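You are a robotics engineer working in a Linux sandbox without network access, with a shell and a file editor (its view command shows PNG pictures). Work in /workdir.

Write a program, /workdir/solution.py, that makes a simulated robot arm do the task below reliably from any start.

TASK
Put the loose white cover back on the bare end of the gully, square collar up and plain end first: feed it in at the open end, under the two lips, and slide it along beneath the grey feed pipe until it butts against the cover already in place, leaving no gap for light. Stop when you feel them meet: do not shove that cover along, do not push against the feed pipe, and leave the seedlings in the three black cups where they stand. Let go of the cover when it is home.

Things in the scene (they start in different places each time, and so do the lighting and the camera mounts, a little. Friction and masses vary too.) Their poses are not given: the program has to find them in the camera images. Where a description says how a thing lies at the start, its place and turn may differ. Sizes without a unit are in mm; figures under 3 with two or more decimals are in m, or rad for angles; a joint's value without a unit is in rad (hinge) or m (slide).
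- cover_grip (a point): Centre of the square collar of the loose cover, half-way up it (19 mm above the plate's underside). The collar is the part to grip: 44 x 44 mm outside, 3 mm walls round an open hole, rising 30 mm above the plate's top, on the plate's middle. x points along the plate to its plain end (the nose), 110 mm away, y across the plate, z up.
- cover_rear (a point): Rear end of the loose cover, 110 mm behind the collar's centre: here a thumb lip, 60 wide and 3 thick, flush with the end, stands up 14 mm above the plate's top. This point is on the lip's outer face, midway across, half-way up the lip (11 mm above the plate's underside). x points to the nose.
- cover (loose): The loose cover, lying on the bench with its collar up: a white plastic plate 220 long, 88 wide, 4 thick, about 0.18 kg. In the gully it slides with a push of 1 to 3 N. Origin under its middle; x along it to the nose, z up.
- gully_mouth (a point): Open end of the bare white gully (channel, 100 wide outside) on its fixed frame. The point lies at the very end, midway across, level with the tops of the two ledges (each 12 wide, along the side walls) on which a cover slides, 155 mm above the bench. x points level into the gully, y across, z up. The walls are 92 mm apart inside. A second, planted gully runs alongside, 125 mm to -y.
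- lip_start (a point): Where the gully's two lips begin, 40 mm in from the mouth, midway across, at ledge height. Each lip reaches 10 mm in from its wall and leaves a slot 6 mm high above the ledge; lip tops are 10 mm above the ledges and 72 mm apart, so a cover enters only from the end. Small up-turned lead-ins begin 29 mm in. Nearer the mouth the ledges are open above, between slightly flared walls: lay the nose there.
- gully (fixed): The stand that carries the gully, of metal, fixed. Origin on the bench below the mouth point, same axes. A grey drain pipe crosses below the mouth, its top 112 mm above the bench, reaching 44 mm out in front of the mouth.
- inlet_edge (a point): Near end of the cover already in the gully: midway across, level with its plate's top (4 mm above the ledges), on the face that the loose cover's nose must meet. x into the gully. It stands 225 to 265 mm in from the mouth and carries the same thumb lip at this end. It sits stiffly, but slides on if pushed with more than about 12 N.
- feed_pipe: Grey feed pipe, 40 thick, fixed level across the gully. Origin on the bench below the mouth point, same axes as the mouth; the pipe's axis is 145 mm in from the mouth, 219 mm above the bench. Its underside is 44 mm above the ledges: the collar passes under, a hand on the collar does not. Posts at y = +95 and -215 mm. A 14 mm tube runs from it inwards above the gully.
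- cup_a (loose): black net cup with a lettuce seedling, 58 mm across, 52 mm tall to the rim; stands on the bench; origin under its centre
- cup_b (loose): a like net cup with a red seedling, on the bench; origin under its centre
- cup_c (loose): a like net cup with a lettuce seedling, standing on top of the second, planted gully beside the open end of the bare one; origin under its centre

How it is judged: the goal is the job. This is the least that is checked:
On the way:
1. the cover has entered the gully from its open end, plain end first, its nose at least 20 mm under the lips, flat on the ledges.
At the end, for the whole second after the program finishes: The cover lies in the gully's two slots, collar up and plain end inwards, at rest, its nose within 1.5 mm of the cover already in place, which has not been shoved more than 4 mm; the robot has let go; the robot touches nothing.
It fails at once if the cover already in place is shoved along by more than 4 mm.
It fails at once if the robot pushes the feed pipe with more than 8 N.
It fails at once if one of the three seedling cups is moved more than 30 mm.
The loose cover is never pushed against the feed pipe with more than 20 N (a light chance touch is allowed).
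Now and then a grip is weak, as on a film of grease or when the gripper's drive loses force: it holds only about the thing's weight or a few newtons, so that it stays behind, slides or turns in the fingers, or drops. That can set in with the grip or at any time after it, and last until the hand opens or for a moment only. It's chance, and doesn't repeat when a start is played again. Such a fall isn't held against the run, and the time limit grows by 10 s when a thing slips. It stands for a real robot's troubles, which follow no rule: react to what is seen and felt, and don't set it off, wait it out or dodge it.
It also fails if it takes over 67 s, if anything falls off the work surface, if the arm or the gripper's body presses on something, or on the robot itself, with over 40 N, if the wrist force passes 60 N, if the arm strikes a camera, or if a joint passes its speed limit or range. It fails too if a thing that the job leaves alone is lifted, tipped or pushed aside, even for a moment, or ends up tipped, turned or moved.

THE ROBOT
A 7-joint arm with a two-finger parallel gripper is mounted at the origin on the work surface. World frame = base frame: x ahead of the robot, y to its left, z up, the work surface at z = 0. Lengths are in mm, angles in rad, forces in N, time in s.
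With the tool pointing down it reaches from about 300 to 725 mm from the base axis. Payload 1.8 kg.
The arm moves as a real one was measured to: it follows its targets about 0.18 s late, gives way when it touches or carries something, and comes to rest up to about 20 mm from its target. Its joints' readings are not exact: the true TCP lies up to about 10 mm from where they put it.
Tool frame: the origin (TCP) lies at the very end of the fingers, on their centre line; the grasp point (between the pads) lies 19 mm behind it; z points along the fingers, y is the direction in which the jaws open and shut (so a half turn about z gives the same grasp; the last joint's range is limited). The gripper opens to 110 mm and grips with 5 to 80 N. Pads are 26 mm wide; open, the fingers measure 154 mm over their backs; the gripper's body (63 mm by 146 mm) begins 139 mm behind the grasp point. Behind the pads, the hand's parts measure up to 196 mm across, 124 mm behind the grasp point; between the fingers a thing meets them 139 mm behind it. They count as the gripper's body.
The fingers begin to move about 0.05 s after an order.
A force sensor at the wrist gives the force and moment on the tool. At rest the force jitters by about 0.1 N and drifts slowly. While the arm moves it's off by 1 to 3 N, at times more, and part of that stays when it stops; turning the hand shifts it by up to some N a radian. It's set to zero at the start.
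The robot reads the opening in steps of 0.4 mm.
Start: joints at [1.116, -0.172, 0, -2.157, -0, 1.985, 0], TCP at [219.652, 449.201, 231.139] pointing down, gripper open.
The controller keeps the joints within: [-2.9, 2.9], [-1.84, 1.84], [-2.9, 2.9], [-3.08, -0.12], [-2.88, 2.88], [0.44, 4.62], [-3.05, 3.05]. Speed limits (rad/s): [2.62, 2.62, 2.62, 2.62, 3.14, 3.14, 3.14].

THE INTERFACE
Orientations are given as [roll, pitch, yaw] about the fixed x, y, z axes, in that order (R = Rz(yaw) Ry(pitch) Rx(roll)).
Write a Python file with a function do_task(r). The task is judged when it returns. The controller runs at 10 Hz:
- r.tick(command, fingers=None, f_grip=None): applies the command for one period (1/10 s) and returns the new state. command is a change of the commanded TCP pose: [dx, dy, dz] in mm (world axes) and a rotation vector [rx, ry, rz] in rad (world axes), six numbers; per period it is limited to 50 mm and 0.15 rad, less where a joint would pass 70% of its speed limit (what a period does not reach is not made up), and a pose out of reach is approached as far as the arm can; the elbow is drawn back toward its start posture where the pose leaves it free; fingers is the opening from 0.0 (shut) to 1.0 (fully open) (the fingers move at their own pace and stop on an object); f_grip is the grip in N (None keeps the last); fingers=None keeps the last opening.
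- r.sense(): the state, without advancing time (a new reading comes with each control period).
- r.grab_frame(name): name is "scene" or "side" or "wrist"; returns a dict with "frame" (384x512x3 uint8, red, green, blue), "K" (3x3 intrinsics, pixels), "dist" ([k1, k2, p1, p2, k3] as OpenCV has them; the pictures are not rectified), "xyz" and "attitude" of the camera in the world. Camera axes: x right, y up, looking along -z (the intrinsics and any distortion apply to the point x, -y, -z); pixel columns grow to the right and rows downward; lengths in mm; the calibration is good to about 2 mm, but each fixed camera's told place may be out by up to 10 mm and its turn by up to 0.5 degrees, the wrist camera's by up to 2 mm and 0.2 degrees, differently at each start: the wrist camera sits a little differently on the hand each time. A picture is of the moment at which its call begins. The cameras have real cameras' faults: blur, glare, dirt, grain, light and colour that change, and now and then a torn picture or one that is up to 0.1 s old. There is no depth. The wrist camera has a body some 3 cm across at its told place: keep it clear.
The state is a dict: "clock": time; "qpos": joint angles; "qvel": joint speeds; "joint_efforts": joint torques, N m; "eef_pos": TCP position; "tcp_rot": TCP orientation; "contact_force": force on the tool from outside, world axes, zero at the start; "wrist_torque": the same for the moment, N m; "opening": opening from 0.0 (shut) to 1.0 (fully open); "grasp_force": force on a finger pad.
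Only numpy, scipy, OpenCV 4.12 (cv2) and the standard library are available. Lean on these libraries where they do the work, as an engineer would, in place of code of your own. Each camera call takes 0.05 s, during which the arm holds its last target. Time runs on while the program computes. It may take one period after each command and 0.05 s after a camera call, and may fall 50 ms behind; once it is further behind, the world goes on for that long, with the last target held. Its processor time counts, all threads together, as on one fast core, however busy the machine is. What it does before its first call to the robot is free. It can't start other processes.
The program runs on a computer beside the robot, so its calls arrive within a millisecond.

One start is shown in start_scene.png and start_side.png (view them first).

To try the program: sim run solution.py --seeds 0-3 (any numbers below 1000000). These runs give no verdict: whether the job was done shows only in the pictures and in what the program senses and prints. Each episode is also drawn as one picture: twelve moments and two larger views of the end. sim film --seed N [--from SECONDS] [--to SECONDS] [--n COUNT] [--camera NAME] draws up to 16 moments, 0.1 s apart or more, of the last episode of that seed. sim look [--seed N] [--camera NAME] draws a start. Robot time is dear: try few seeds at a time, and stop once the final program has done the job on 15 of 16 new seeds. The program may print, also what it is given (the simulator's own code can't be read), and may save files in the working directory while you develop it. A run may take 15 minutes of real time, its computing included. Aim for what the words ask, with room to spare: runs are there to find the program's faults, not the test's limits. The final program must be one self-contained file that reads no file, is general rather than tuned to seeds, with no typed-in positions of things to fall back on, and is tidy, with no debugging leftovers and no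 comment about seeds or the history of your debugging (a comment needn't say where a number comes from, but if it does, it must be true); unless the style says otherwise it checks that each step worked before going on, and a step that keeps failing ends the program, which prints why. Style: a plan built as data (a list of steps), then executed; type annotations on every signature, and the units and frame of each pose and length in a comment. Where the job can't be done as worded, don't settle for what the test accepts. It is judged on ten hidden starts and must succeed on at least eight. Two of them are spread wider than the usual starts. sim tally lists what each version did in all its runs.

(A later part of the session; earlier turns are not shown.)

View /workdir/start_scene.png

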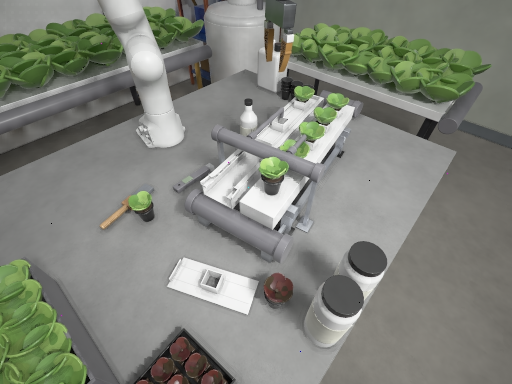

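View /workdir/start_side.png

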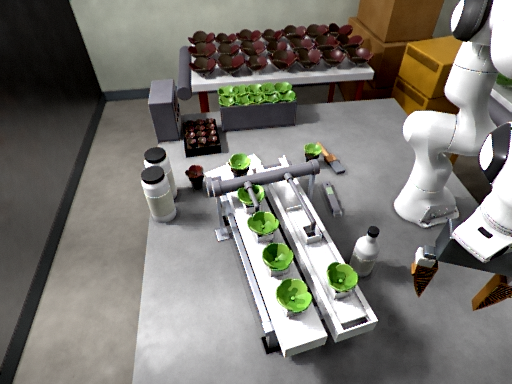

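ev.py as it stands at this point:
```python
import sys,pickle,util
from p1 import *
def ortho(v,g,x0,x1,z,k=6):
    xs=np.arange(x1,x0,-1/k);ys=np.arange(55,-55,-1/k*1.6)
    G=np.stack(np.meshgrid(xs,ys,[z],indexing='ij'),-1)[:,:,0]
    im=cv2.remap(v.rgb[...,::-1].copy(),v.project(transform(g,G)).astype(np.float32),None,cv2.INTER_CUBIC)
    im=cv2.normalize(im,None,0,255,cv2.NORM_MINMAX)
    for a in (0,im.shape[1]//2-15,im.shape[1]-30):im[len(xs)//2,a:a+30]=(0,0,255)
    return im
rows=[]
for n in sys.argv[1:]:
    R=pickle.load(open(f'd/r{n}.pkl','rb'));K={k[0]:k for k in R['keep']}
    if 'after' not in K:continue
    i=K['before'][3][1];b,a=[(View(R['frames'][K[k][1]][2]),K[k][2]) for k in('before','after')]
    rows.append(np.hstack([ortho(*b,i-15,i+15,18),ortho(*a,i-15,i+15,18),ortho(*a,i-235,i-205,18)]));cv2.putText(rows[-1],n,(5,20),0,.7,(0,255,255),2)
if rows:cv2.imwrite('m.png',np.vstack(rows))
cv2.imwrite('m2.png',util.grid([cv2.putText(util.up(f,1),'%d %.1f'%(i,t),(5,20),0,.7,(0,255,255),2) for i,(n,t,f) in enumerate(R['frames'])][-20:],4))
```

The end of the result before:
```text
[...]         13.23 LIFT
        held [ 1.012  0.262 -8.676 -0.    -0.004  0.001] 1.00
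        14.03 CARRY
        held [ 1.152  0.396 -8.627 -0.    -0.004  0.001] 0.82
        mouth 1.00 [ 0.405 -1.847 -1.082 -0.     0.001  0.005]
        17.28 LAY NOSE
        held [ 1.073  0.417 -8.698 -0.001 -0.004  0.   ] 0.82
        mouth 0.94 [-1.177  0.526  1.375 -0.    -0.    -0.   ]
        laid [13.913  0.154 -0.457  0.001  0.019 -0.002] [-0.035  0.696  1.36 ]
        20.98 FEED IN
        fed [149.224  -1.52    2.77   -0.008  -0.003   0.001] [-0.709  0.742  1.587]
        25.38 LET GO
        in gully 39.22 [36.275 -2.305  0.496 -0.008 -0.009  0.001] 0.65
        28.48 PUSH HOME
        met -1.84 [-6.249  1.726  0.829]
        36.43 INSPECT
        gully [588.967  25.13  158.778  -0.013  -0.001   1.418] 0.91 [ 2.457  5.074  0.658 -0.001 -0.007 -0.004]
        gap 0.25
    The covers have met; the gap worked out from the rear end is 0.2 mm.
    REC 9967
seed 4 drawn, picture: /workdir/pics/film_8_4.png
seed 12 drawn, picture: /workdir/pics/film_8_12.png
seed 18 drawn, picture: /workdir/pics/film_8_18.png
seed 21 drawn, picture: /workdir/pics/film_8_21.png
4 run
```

```bash
cd /workdir; python3 ev.py 343 7206 9967 5061; sed -n '/LAY NOSE/,$p' d/r7206.txt | head -170; python3 -c "
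import pickle,numpy as np
np.set_printoptions(precision=1,suppress=True)
R=pickle.load(open('d/r7206.pkl','rb'))
for s in R['states']:
  if 12<s['clock']<19.5:print(round(s['clock'],1),s['eef_pos'],s['contact_force'],round(s['grasp_force'],2),round(s['opening']*110,1))"
```

View /workdir/m.png

View /workdir/m2.png

```text
## 28.51 LAY NOSE
## held [ 1.158  0.133 -9.302 -0.002 -0.004 -0.001] 0.92
## mouth 0.98 [ 0.535  0.575  0.388 -0.    -0.    -0.   ]
30.71 16.00 [11.993 -0.096 16.462 -0.001  0.021 -0.   ] [-0.027 -0.062  0.209]
30.81 14.00 [12.239 -0.042 16.417 -0.001  0.022  0.   ] [-0.076  0.416  0.194]
30.91 12.00 [12.942 -1.14  16.068 -0.004  0.021  0.001] [-0.353 -0.048  0.812]
31.01 10.00 [13.418 -2.88  14.507 -0.007  0.021  0.002] [0.065 0.171 0.646]
31.11 8.00 [13.456 -3.743 12.049 -0.007  0.021  0.002] [-0.183 -0.088  0.292]
31.21 6.00 [13.271 -3.906  9.436 -0.006  0.021  0.002] [-0.191 -0.272  0.218]
31.31 5.00 [13.009 -3.345  7.189 -0.004  0.021  0.001] [-0.187 -0.178  0.271]
31.41 4.20 [12.796 -1.92   5.603 -0.001  0.022  0.001] [ 0.18  -0.055 -0.191]
31.51 3.40 [12.784 -0.892  4.564  0.001  0.022  0.001] [ 0.088 -0.122  0.262]
31.61 2.60 [13.041 -0.499  3.849  0.002  0.022  0.001] [ 0.256 -0.418  0.163]
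31.71 1.80 [13.42  -0.836  3.141  0.     0.021  0.001] [ 0.186 -0.225  0.383]
31.81 1.00 [13.641 -0.93   2.333 -0.001  0.02   0.001] [-0.09   0.074  0.008]
31.91 0.20 [13.62  -0.725  1.495 -0.001  0.02   0.   ] [0.066 0.097 0.471]
32.01 -0.60 [13.473 -0.331  0.753 -0.     0.02   0.   ] [-0.016  0.051  0.227]
32.11 -1.40 [13.42  -0.275  0.383 -0.     0.02  -0.   ] [ 0.106 -0.12   0.568]
32.21 -2.20 [13.409 -0.286  0.18  -0.001  0.02  -0.001] [0.199 0.003 0.93 ]
32.31 -3.00 [13.361 -0.294 -0.164 -0.001  0.02  -0.001] [0.076 0.277 1.203]
## laid [13.361 -0.294 -0.164 -0.001  0.02  -0.001] [0.076 0.277 1.203]
## 32.31 FEED IN
32.41 15.86 0.06 -0.11 [13.285 -0.268 -0.621 -0.001  0.02  -0.001] [-0.101  0.098  0.785]
32.41 slip [2.382 0.011 0.035] 0.81 [ 3.315  0.142 -9.267 -0.002  0.007  0.002]
32.56 18.36 0.07 -0.17 [16.384 -0.22  -0.616 -0.001  0.02  -0.001] [-0.315 -0.34   1.029]
32.66 20.86 0.01 -0.16 [17.069 -0.057 -0.62  -0.001  0.02   0.001] [-0.603 -0.112  1.356]
32.76 23.36 -0.02 -0.07 [17.861 -0.018 -0.626 -0.001  0.02   0.001] [-0.455  0.08   1.398]
32.86 25.86 0.00 0.03 [19.827 -0.078 -0.618 -0.001  0.02  -0.001] [-0.642  0.005  1.783]
32.86 slip [0.112 0.004 0.145] 0.76 [ 3.403  0.166 -9.121 -0.001  0.008 -0.002]
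33.01 28.36 0.00 0.22 [23.932  0.068 -0.574 -0.002  0.02  -0.001] [-1.102  0.014  1.121]
33.11 30.86 0.00 0.25 [26.226  0.089 -0.443 -0.002  0.02  -0.001] [-0.386 -0.198  1.107]
33.21 33.36 -0.04 0.28 [28.376  0.044 -0.248 -0.002  0.02  -0.001] [-0.363 -0.132  0.955]
33.31 35.86 -0.06 0.27 [30.686  0.074 -0.116 -0.003  0.02  -0.001] [-0.646 -0.068  1.153]
33.31 slip [ 0.137 -0.016  0.111] 0.78 [ 3.344  0.134 -9.154 -0.002  0.012 -0.001]
33.46 38.36 -0.08 0.31 [34.292  0.254 -0.001 -0.003  0.02  -0.001] [-0.618 -0.096  0.817]
33.56 40.86 -0.09 0.26 [36.512  0.419  0.142 -0.003  0.018 -0.001] [ 0.041 -0.457  0.61 ]
33.66 43.36 -0.19 0.16 [38.744  0.623  0.321 -0.003  0.017 -0.001] [-0.172 -0.075  0.123]
33.76 45.86 -0.20 -0.05 [40.897  0.819  0.342 -0.003  0.016 -0.001] [-0.214 -0.044  0.854]
33.76 slip [ 0.074 -0.042  0.189] 0.79 [ 3.222  0.114 -9.076 -0.002  0.015 -0.001]
33.91 48.36 -0.21 -0.09 [44.151  1.008  0.15  -0.003  0.016 -0.001] [-0.356  0.323  1.277]
34.01 50.86 -0.14 -0.02 [45.94   0.988  0.117 -0.003  0.016 -0.001] [-0.215 -0.035  0.919]
34.11 55.36 -0.15 -0.04 [48.034  0.958  0.235 -0.003  0.015 -0.001] [-0.552  0.187  0.985]
34.21 59.86 -0.11 -0.05 [51.037  0.936  0.366 -0.003  0.012 -0.002] [-0.204 -0.329  0.422]
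34.21 slip [ 0.106 -0.063  0.262] 0.81 [ 3.262  0.098 -9.003 -0.002  0.015 -0.001]
34.36 64.36 -0.18 -0.19 [56.959  1.009  0.295 -0.002  0.01  -0.002] [-0.414  0.186  0.855]
34.46 68.86 -0.14 -0.23 [60.275  0.881  0.327 -0.003  0.01  -0.002] [-0.382 -0.527  0.984]
34.56 73.36 -0.25 -0.23 [63.722  0.774  0.346 -0.003  0.009 -0.002] [-0.602 -0.009  0.861]
34.66 77.86 -0.25 -0.27 [67.664  0.619  0.49  -0.003  0.008 -0.002] [-0.456 -0.049  1.055]
34.66 slip [ 1.77  -0.097 -1.497] 0.75 [  7.311   0.051 -10.661  -0.002  -0.099  -0.   ]
34.81 82.36 -0.26 -0.25 [75.639  0.341 -0.801 -0.004  0.005 -0.003] [-0.738 -0.053  0.938]
34.91 86.86 -0.27 -0.27 [78.842  0.31  -0.498 -0.004  0.004 -0.002] [-0.501 -0.201  0.362]
35.01 91.36 -0.31 -0.43 [81.758  0.306 -0.467 -0.004  0.003 -0.002] [-0.816  0.156  0.797]
35.11 95.86 -0.28 -0.48 [85.256  0.043 -0.428 -0.005  0.003 -0.002] [-0.357 -0.251  0.708]
35.11 slip [ 0.548 -0.025  0.584] 0.71 [  8.226   0.029 -10.037  -0.002  -0.117   0.   ]
35.26 100.36 -0.33 -0.55 [91.445 -0.037 -0.405 -0.005  0.002 -0.002] [-0.39   0.324  1.108]
35.36 104.86 -0.26 -0.52 [94.82   0.028 -0.353 -0.006  0.002 -0.002] [-1.103  0.448  0.972]
35.46 109.36 -0.18 -0.53 [98.205  0.09  -0.307 -0.006  0.002 -0.002] [-1.336  0.795  0.986]
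35.56 113.86 -0.02 -0.53 [102.151   0.171  -0.26   -0.006   0.001  -0.003] [-1.55   0.623  0.906]
35.56 slip [-1.993  0.025 -0.605] 0.68 [  6.021   0.072 -11.184  -0.002  -0.133   0.   ]
35.71 118.36 0.11 -0.56 [108.858   0.332  -0.179  -0.007   0.001  -0.003] [-1.554  0.836  1.511]
35.81 122.86 0.28 -0.43 [112.635   0.418  -0.122  -0.007   0.     -0.003] [-1.358  0.878  1.516]
35.91 127.36 0.45 -0.30 [116.41    0.505  -0.069  -0.007   0.     -0.003] [-1.408  0.31   1.086]
36.01 131.86 0.51 -0.28 [120.718   0.609  -0.01   -0.007  -0.     -0.003] [-1.075  0.562  1.408]
36.01 slip [ 0.065  0.309 -1.012] 0.71 [  7.682   0.297 -11.64   -0.004  -0.114  -0.007]
36.16 136.36 0.63 -0.18 [127.651   0.773   0.081  -0.007  -0.001  -0.003] [-0.917  0.8    1.65 ]
36.26 140.86 0.79 -0.01 [131.373   0.86    0.135  -0.007  -0.001  -0.003] [-0.929  0.53   1.348]
36.36 145.36 0.89 0.07 [135.098   0.95    0.186  -0.007  -0.001  -0.003] [-0.98   0.884  0.922]
36.46 149.86 1.07 0.05 [139.374   1.054   0.242  -0.007  -0.002  -0.003] [-0.727  0.93   0.69 ]
36.46 slip [-3.57  -2.826  2.606] 0.58 [ 1.717 -2.734 -8.158 -0.    -0.003 -0.004]
36.61 154.36 1.25 -0.02 [146.271   1.22    0.329  -0.007  -0.002  -0.003] [-0.884  0.573  1.497]
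## fed [152.159   1.71    0.406  -0.007  -0.003   0.001] [-0.898  0.767  1.379]
## 36.81 LET GO
## in gully 42.16 [35.692 -2.117  0.848 -0.007 -0.002  0.003] 0.82
## 39.91 PUSH HOME
41.66 -101.31 126.52 [-106.481    1.264   -0.987    0.003    0.      -0.001] [-0.303 -0.301  0.018]
41.76 -96.31 127.94 [-105.065    1.162   -0.799    0.003   -0.       0.001] [-0.381  0.131  0.038]
41.86 -91.31 131.66 [-101.341    1.069   -0.597    0.002   -0.001    0.006] [-0.134 -0.016  0.085]
41.96 -86.31 136.74 [-96.257   1.079  -0.414   0.002  -0.003   0.007] [ 0.028 -0.033 -0.034]
42.06 -81.31 142.07 [-90.933   1.141  -0.218   0.002  -0.004   0.008] [-0.102  0.065 -0.369]
42.16 -76.31 147.16 [-85.84    1.134   0.079   0.001  -0.005   0.008] [-0.004  0.043  0.344]
42.26 -71.31 151.71 [-81.291   1.224   0.292   0.001  -0.006   0.008] [-0.479  0.094  0.259]
42.36 -66.31 156.19 [-76.805   1.448   0.407   0.001  -0.006   0.007] [-0.997 -0.071 -0.718]
42.46 -61.31 161.03 [-71.968   1.62    0.634   0.     -0.007   0.007] [-0.708 -0.061 -0.279]
42.56 -56.31 166.20 [-66.804   1.746   0.976  -0.     -0.008   0.007] [-0.643  0.046 -0.445]
42.66 -51.31 171.50 [-61.503   1.883   1.364  -0.001  -0.008   0.007] [-0.886 -0.18  -0.088]
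42.76 -46.31 176.75 [-56.254   2.05    1.759  -0.002  -0.009   0.007] [-0.168 -0.053 -0.562]
42.86 -41.31 181.85 [-51.155   2.141   2.087  -0.002  -0.009   0.007] [-0.62   0.074 -0.399]
42.96 -36.31 186.83 [-46.165   2.159   2.229  -0.003  -0.009   0.007] [-0.603  0.127 -0.327]
43.06 -31.31 191.70 [-41.295   2.138   2.2    -0.003  -0.009   0.007] [-0.369  0.392 -0.132]
43.16 -26.31 196.37 [-36.63    1.992   2.23   -0.004  -0.009   0.007] [-0.799  0.613  0.05 ]
43.26 -21.50 201.10 [-31.898   1.853   2.244  -0.005  -0.009   0.007] [-0.968  0.201 -0.039]
43.36 -17.35 205.82 [-27.179   1.718   2.254  -0.005  -0.008   0.007] [-1.034  0.686  0.221]
43.46 -13.87 210.30 [-22.704   1.601   2.266  -0.006  -0.008   0.007] [-1.206  0.198 -0.034]
43.56 -11.01 214.20 [-18.802   1.508   2.269  -0.006  -0.008   0.007] [-0.805  0.34   0.076]
43.66 -8.70 217.15 [-15.851   1.469   2.243  -0.007  -0.007   0.007] [-1.613  1.095  0.506]
43.76 -6.50 219.00 [-13.996   1.567   2.284  -0.007  -0.006   0.007] [-1.667  1.04   0.337]
43.86 -4.30 220.83 [-12.174   1.667   2.3    -0.007  -0.006   0.007] [-1.683  0.943  0.428]
43.96 -2.10 222.73 [-10.274   1.754   2.296  -0.007  -0.006   0.007] [-1.724  0.907  0.544]
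44.06 0.10 224.78 [-8.217  1.854  2.311 -0.006 -0.006  0.007] [-1.618  0.738  0.412]
44.16 2.30 226.97 [-6.035  1.952  2.309 -0.006 -0.006  0.007] [-1.367  1.169  0.475]
44.26 4.50 229.16 [-3.839  2.05   2.321 -0.006 -0.006  0.007] [-1.036  0.805  0.01 ]
44.36 6.70 231.67 [-1.331  1.91   2.275 -0.006 -0.006  0.007] [-1.02   1.008 -0.096]
44.46 8.90 234.23 [ 1.225  1.735  2.201 -0.007 -0.006  0.007] [-1.072  1.002  0.507]
44.56 11.10 236.65 [ 3.651  1.566  2.131 -0.007 -0.006  0.007] [-1.142  0.692  0.168]
44.66 13.30 238.96 [ 5.957  1.433  2.077 -0.007 -0.006  0.007] [-1.296  0.598  0.304]
44.76 15.50 241.18 [ 8.184  1.376  2.044 -0.007 -0.006  0.007] [-1.435  0.614  0.311]
44.86 17.70 243.42 [10.418  1.354  2.023 -0.007 -0.007  0.007] [-1.474  0.804 -0.129]
44.96 19.90 245.68 [12.679  1.342  2.006 -0.007 -0.007  0.007] [-1.172  0.65  -0.036]
45.06 22.10 247.97 [14.975  1.321  1.989 -0.007 -0.007  0.007] [-1.639  0.364  0.161]
45.16 24.23 250.26 [17.265  1.304  1.977 -0.007 -0.007  0.007] [-1.212  0.703  0.11 ]
45.26 25.98 252.53 [19.526  1.285  1.963 -0.007 -0.007  0.007] [-1.243  0.464  0.121]
45.36 27.38 254.60 [21.604  1.338  1.948 -0.007 -0.007  0.007] [-1.359  0.675  0.426]
45.46 28.44 256.34 [23.336  1.395  1.971 -0.007 -0.007  0.007] [-1.218  0.908  0.357]
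45.56 29.44 257.77 [24.775  1.359  1.961 -0.007 -0.007  0.007] [-1.047  0.677  0.038]
45.66 30.44 258.99 [25.993  1.211  1.934 -0.007 -0.007  0.007] [-0.965  0.784  0.105]
45.76 31.44 260.04 [27.04   1.1    1.912 -0.007 -0.007  0.007] [-1.019  0.734  0.066]
45.86 32.44 261.01 [28.007  1.114  1.907 -0.007 -0.007  0.007] [-1.345  0.889  0.226]
45.96 33.44 262.00 [29.003  1.15   1.92  -0.007 -0.007  0.007] [-1.332  0.842  0.209]
46.06 34.44 263.06 [30.056  1.186  1.92  -0.007 -0.007  0.007] [-1.171  0.952  0.044]
46.16 35.44 264.10 [31.102  1.211  1.927 -0.007 -0.007  0.007] [-1.508  0.678  0.12 ]
46.26 36.44 265.16 [32.157  1.236  1.93  -0.007 -0.007  0.007] [-1.241  0.629  0.038]
46.36 37.44 266.21 [33.214  1.262  1.934 -0.007 -0.007  0.007] [-1.293  0.93   0.304]
46.46 38.44 266.74 [33.741  1.278  1.927 -0.007 -0.006  0.008] [-1.555  0.792  0.338]
46.56 39.44 266.79 [33.792  1.28   1.968 -0.007 -0.005  0.007] [-1.957  0.821  0.266]
46.66 40.44 266.86 [33.857  1.281  1.965 -0.006 -0.004  0.007] [-2.416  0.799  0.403]
46.76 41.44 266.92 [33.925  1.29   1.985 -0.006 -0.003  0.007] [-2.776  0.725  0.516]
46.86 42.44 266.99 [33.993  1.294  1.992 -0.006 -0.002  0.007] [-3.279  0.653  0.362]
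46.96 43.44 267.07 [34.066  1.302  2.007 -0.006 -0.001  0.007] [-3.57   0.861  0.311]
47.06 44.44 267.14 [34.145  1.313  2.015 -0.005 -0.     0.006] [-3.956  0.727  0.533]
47.16 45.44 267.22 [34.221  1.326  2.02  -0.005  0.     0.006] [-4.486  0.808  0.481]
47.26 46.44 267.29 [34.294  1.335  2.025 -0.005  0.001  0.006] [-4.849  0.732  0.418]
47.36 47.44 267.36 [34.362  1.344  2.03  -0.004  0.001  0.005] [-5.133  0.915  0.468]
47.46 48.44 267.43 [34.434  1.353  2.035 -0.004  0.002  0.005] [-5.532  0.861  0.67 ]
47.56 49.44 267.50 [34.503  1.358  2.044 -0.004  0.003  0.005] [-5.891  0.625  0.764]
47.66 50.44 267.57 [34.574  1.365  2.05  -0.004  0.004  0.004] [-6.345  0.736  0.565]
## met -2.57 [-6.345  0.736  0.565]
## 48.86 INSPECT
## gully [603.988  34.033 161.246  -0.01   -0.003   1.415] 0.96 [ 0.926  6.259  1.048 -0.    -0.005 -0.007]
## gap 3.25
## 51.53 PUSH HOME
54.53 16.85 247.72 [14.716 -0.516  0.005  0.001  0.003 -0.001] [-0.125 -0.129 -0.077]
54.63 19.01 248.35 [15.35  -0.361  0.001  0.001  0.002 -0.   ] [-0.205 -0.159 -0.016]
54.73 21.08 250.02 [17.02   0.047 -0.01   0.001  0.002  0.002] [-0.034 -0.499 -0.203]
54.83 22.87 252.13 [19.132  0.569 -0.021  0.001  0.001  0.006] [ 0.036 -0.44  -0.198]
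54.93 24.33 254.08 [21.077  1.057 -0.03   0.001  0.     0.008] [ 0.045 -0.4   -0.356]
55.03 25.48 255.64 [22.641  1.428 -0.012  0.001 -0.     0.009] [ 0.11  -0.038 -0.095]
55.13 26.48 256.84 [23.837  1.546  0.164  0.001 -0.001  0.009] [-0.149  0.036 -0.258]
55.23 27.48 257.78 [24.778  1.46   0.474  0.    -0.001  0.009] [-0.037 -0.083 -0.305]
55.33 28.48 258.63 [25.631  1.34   0.794 -0.    -0.001  0.009] [ 0.02   0.193 -0.19 ]
55.43 29.48 259.52 [26.52   1.297  1.056 -0.001 -0.002  0.009] [-0.436  0.116 -0.038]
55.53 30.48 260.47 [27.465  1.334  1.252 -0.001 -0.002  0.009] [-0.173  0.029 -0.183]
55.63 31.48 261.43 [28.431  1.414  1.419 -0.001 -0.003  0.009] [-0.083 -0.157 -0.251]
55.73 32.48 262.38 [29.384  1.495  1.581 -0.002 -0.003  0.008] [-0.375 -0.022  0.008]
55.83 33.48 263.30 [30.304  1.564  1.747 -0.002 -0.003  0.008] [-0.513 -0.108 -0.097]
55.93 34.48 264.21 [31.209  1.624  1.921 -0.002 -0.004  0.008] [-0.076  0.015 -0.316]
56.03 35.48 265.11 [32.107  1.685  2.094 -0.002 -0.004  0.008] [-0.156 -0.205 -0.092]
56.13 36.48 265.57 [32.568  1.745  2.129 -0.002 -0.004  0.008] [-1.371 -0.228 -0.259]
56.23 37.48 265.59 [32.591  1.699  2.094 -0.002 -0.004  0.007] [-1.495  0.284 -0.255]
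56.33 38.48 265.62 [32.619  1.685  2.083 -0.002 -0.004  0.007] [-1.526  0.178  0.069]
56.43 39.48 265.75 [32.752  1.683  2.072 -0.002 -0.004  0.006] [-2.307  0.236  0.113]
56.53 40.48 265.84 [32.838  1.664  2.059 -0.002 -0.004  0.006] [-2.684  0.242  0.166]
56.63 41.48 265.93 [32.926  1.65   2.048 -0.002 -0.004  0.005] [-3.256  0.229  0.491]
56.73 42.48 266.00 [32.997  1.622  2.047 -0.003 -0.004  0.005] [-3.512  0.528  0.468]
56.83 43.48 266.07 [33.07   1.591  2.052 -0.003 -0.002  0.005] [-3.794  0.669  0.81 ]
56.93 44.48 266.14 [33.143  1.578  2.058 -0.003 -0.001  0.005] [-4.495  0.699  0.601]
57.03 45.48 266.21 [33.214  1.594  2.082 -0.003 -0.     0.004] [-4.532  0.535  0.471]
57.13 46.48 266.30 [33.295  1.605  2.084 -0.003  0.     0.004] [-4.979  0.792  0.781]
57.23 47.48 266.37 [33.372  1.611  2.088 -0.003  0.001  0.003] [-5.351  0.61   0.898]
57.33 48.48 266.44 [33.438  1.613  2.086 -0.002  0.001  0.003] [-5.614  0.608  0.802]
57.43 49.48 266.50 [33.504  1.611  2.087 -0.002  0.002  0.003] [-5.973  0.644  0.805]
12.1 [ 534.8 -291.6   14.5] [ 0.  -0.2  0.2] 0.0 65.9
12.2 [ 535.2 -292.3   14.9] [ 0.  -0.1  0. ] 0.0 65.9
12.3 [ 535.3 -292.9   15.2] [ 0.1 -0.5  0.1] 0.0 56.8
12.4 [ 535.5 -292.9   15.3] [ 0.  -0.3 -0.9] 40.0 41.7
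12.5 [ 535.5 -292.8   15.2] [-0.1 -0.3 -0.1] 40.0 41.7
12.6 [ 535.5 -292.8   15.2] [-0.6 -0.1  1. ] 40.0 41.7
12.7 [ 535.5 -292.8   15.2] [-0.  -0.  -0.6] 40.0 41.7
12.8 [ 535.6 -293.1   15.5] [-0.1 -0.3 -1.8] 40.0 41.7
12.9 [ 536.6 -293.8   17.1] [ 0.4 -0.6 -2.1] 40.0 41.7
13.0 [ 537.9 -294.2   21. ] [-0.2 -0.1 -1.7] 40.0 41.7
13.1 [ 538.9 -294.    26.8] [ 0.1 -0.2 -1.1] 40.0 41.7
13.2 [ 539.2 -293.6   32.8] [-0.2 -0.4 -1.1] 40.0 41.7
13.3 [ 538.9 -293.3   37.8] [ 0.2 -0.1 -0.6] 40.0 41.7
13.4 [ 538.1 -293.5   41.8] [ 0.3 -0.1 -1.1] 40.0 41.7
13.5 [ 537.5 -293.5   42.7] [ 0.1 -0.  -1.6] 40.0 41.7
13.6 [ 536.6 -293.3   45.1] [-0.3 -0.  -2.1] 40.0 41.7
13.7 [ 536.5 -293.1   52.3] [-0.9 -0.3 -2.7] 40.0 41.7
13.8 [ 537.2 -293.1   66.7] [-0.3 -0.4 -2.6] 40.0 41.7
13.9 [ 538.3 -293.3   88.3] [ 0.6  0.7 -2.1] 40.0 41.7
14.0 [ 539.3 -293.6  115.1] [ 0.3 -0.5 -1.6] 40.0 41.7
14.1 [ 539.9 -293.1  143.2] [ 0.5 -1.4 -0.3] 40.0 41.7
14.2 [ 540.7 -290.2  168.7] [ 0. -2. -0.] 40.0 41.7
14.3 [ 542.  -283.1  187.7] [-0.1 -1.5  0.8] 40.0 41.7
14.4 [ 544.3 -270.1  198.9] [-2.1 -1.3 -0.2] 40.0 41.7
14.5 [ 552.4 -253.   204.6] [-0.4 -1.8  0.6] 40.0 41.7
14.6 [ 561.5 -230.1  205.3] [-0.4 -0.1 -1. ] 40.0 41.7
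14.7 [ 569.4 -203.7  203.3] [-0.8 -0.9 -1.6] 40.0 41.7
14.8 [ 575.9 -177.4  201.1] [-0.1  0.2 -1.3] 40.0 41.7
14.9 [ 581.1 -152.8  199.7] [ 0.6 -0.2 -2.6] 40.0 41.7
15.0 [ 585.  -130.2  198.9] [-0.   0.  -2.3] 18.74 42.4
15.1 [ 587.5 -110.8  198. ] [ 0.2  0.1 -0.7] 12.27 42.7
15.2 [589.2 -96.5 196.5] [ 0.6  1.9 -1.4] 40.0 41.0
15.3 [589.7 -92.7 196.4] [ 0.5  2.2 -1.4] 40.0 41.0
15.4 [ 588.8 -100.6  196.8] [-0.1 -0.1 -1.8] 40.0 41.0
15.5 [ 587.6 -109.5  197.1] [-0.1 -0.5 -1.2] 40.0 41.0
15.6 [ 586.8 -113.5  197.1] [-0.  -1.  -1.4] 40.0 41.0
15.7 [ 586.8 -113.3  197.1] [ 0.3 -0.3 -1.6] 40.0 41.0
15.8 [ 587.1 -112.1  197.1] [ 0.3 -0.1 -1.5] 40.0 41.0
15.9 [ 587.2 -111.7  197.1] [-0.1  0.3 -1.3] 40.0 41.0
16.0 [ 586.7 -114.2  197.1] [ 0.4  0.7 -1. ] 40.0 41.0
16.1 [ 585.2 -121.9  197.4] [ 0.5  2.2 -1.5] 40.0 41.0
16.2 [ 582.  -136.9  198.2] [ 1.   1.2 -1.7] 40.0 41.0
16.3 [ 576.4 -159.1  199. ] [ 1.3  0.9 -2.1] 40.0 41.0
16.4 [ 568.6 -185.5  199.3] [ 0.3 -0.3 -0.7] 40.0 41.0
16.5 [ 559.2 -212.   199.4] [ 1.1 -0.4 -1.3] 40.0 41.0
16.6 [ 550.1 -236.3  199.8] [-0.5 -1.4 -1.6] 40.0 41.0
16.7 [ 542.1 -257.5  199.6] [ 0.6 -1.2 -0.3] 40.0 41.0
16.8 [ 534.9 -274.6  195.7] [-0.9 -1.4 -1.8] 40.0 41.0
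16.9 [ 532.3 -287.9  187.1] [-1.  -1.1 -0.4] 40.0 41.0
17.0 [ 533.3 -295.8  171.4] [-0.6 -0.8  0.5] 40.0 41.0
17.1 [ 535.4 -297.9  148.5] [ 0.8 -0.4 -0.5] 40.0 41.0
17.2 [ 536.3 -297.4  121.5] [-0.3 -0.4 -1.3] 40.0 41.0
17.3 [ 536.  -296.2   94.4] [-0.5 -1.2 -2.4] 40.0 41.0
17.4 [ 535.  -295.1   71. ] [ 0.3 -0.2 -2.8] 40.0 41.0
17.5 [ 533.9 -294.3   54. ] [ 0.4  0.7 -3. ] 40.0 41.0
17.6 [ 533.4 -294.    44.5] [-0.3  0.6 -3. ] 40.0 41.0
17.7 [ 533.4 -293.9   42.5] [-0.2  0.1 -1.2] 40.0 41.0
17.8 [ 534.7 -294.3   43.1] [ 0.1  0.  -1.6] 40.0 41.0
17.9 [ 536.  -294.5   43.3] [ 0.5 -0.  -1.3] 40.0 41.0
18.0 [ 536.6 -294.4   42.4] [ 0.4 -0.4 -0.8] 40.0 41.0
18.1 [ 536.5 -294.1   39.3] [ 0.2  0.  -0.3] 40.0 41.0
18.2 [ 536.  -293.9   34. ] [ 0.2 -0.2 -0.6] 40.0 41.0
18.3 [ 535.5 -293.8   27.9] [-0.4 -0.4 -1.6] 40.0 41.0
18.4 [ 535.4 -293.9   22.4] [-0.3  0.2 -1.7] 40.0 41.0
18.5 [ 535.2 -293.9   18.1] [-2.6  0.6  5.7] 40.03 41.0
18.6 [ 535.5 -294.2   18.2] [-0.2 -0.2 -0.2] 40.0 41.0
18.7 [ 535.5 -294.1   18.2] [-0.2 -0.3  0.1] 40.0 41.0
18.8 [ 535.5 -294.1   18.2] [-0.1 -0.3  0.1] 0.0 50.1
18.9 [ 535.6 -294.    18.2] [ 0.  -0.4  0.1] 0.0 64.1
19.0 [ 535.7 -293.9   18.1] [ 0.2 -0.   0.2] 0.0 65.9
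19.1 [ 535.7 -293.8   18.1] [ 0.2 -0.2  0.1] 0.0 65.9
19.2 [ 535.8 -293.7   18.1] [ 0.1  0.  -0. ] 0.0 65.9
19.3 [ 536.2 -293.9   18.5] [ 0.1 -0.2 -0.4] 0.0 65.9
19.4 [ 537.7 -294.7   21.4] [ 0.1 -0.4 -1.1] 0.0 65.9
```

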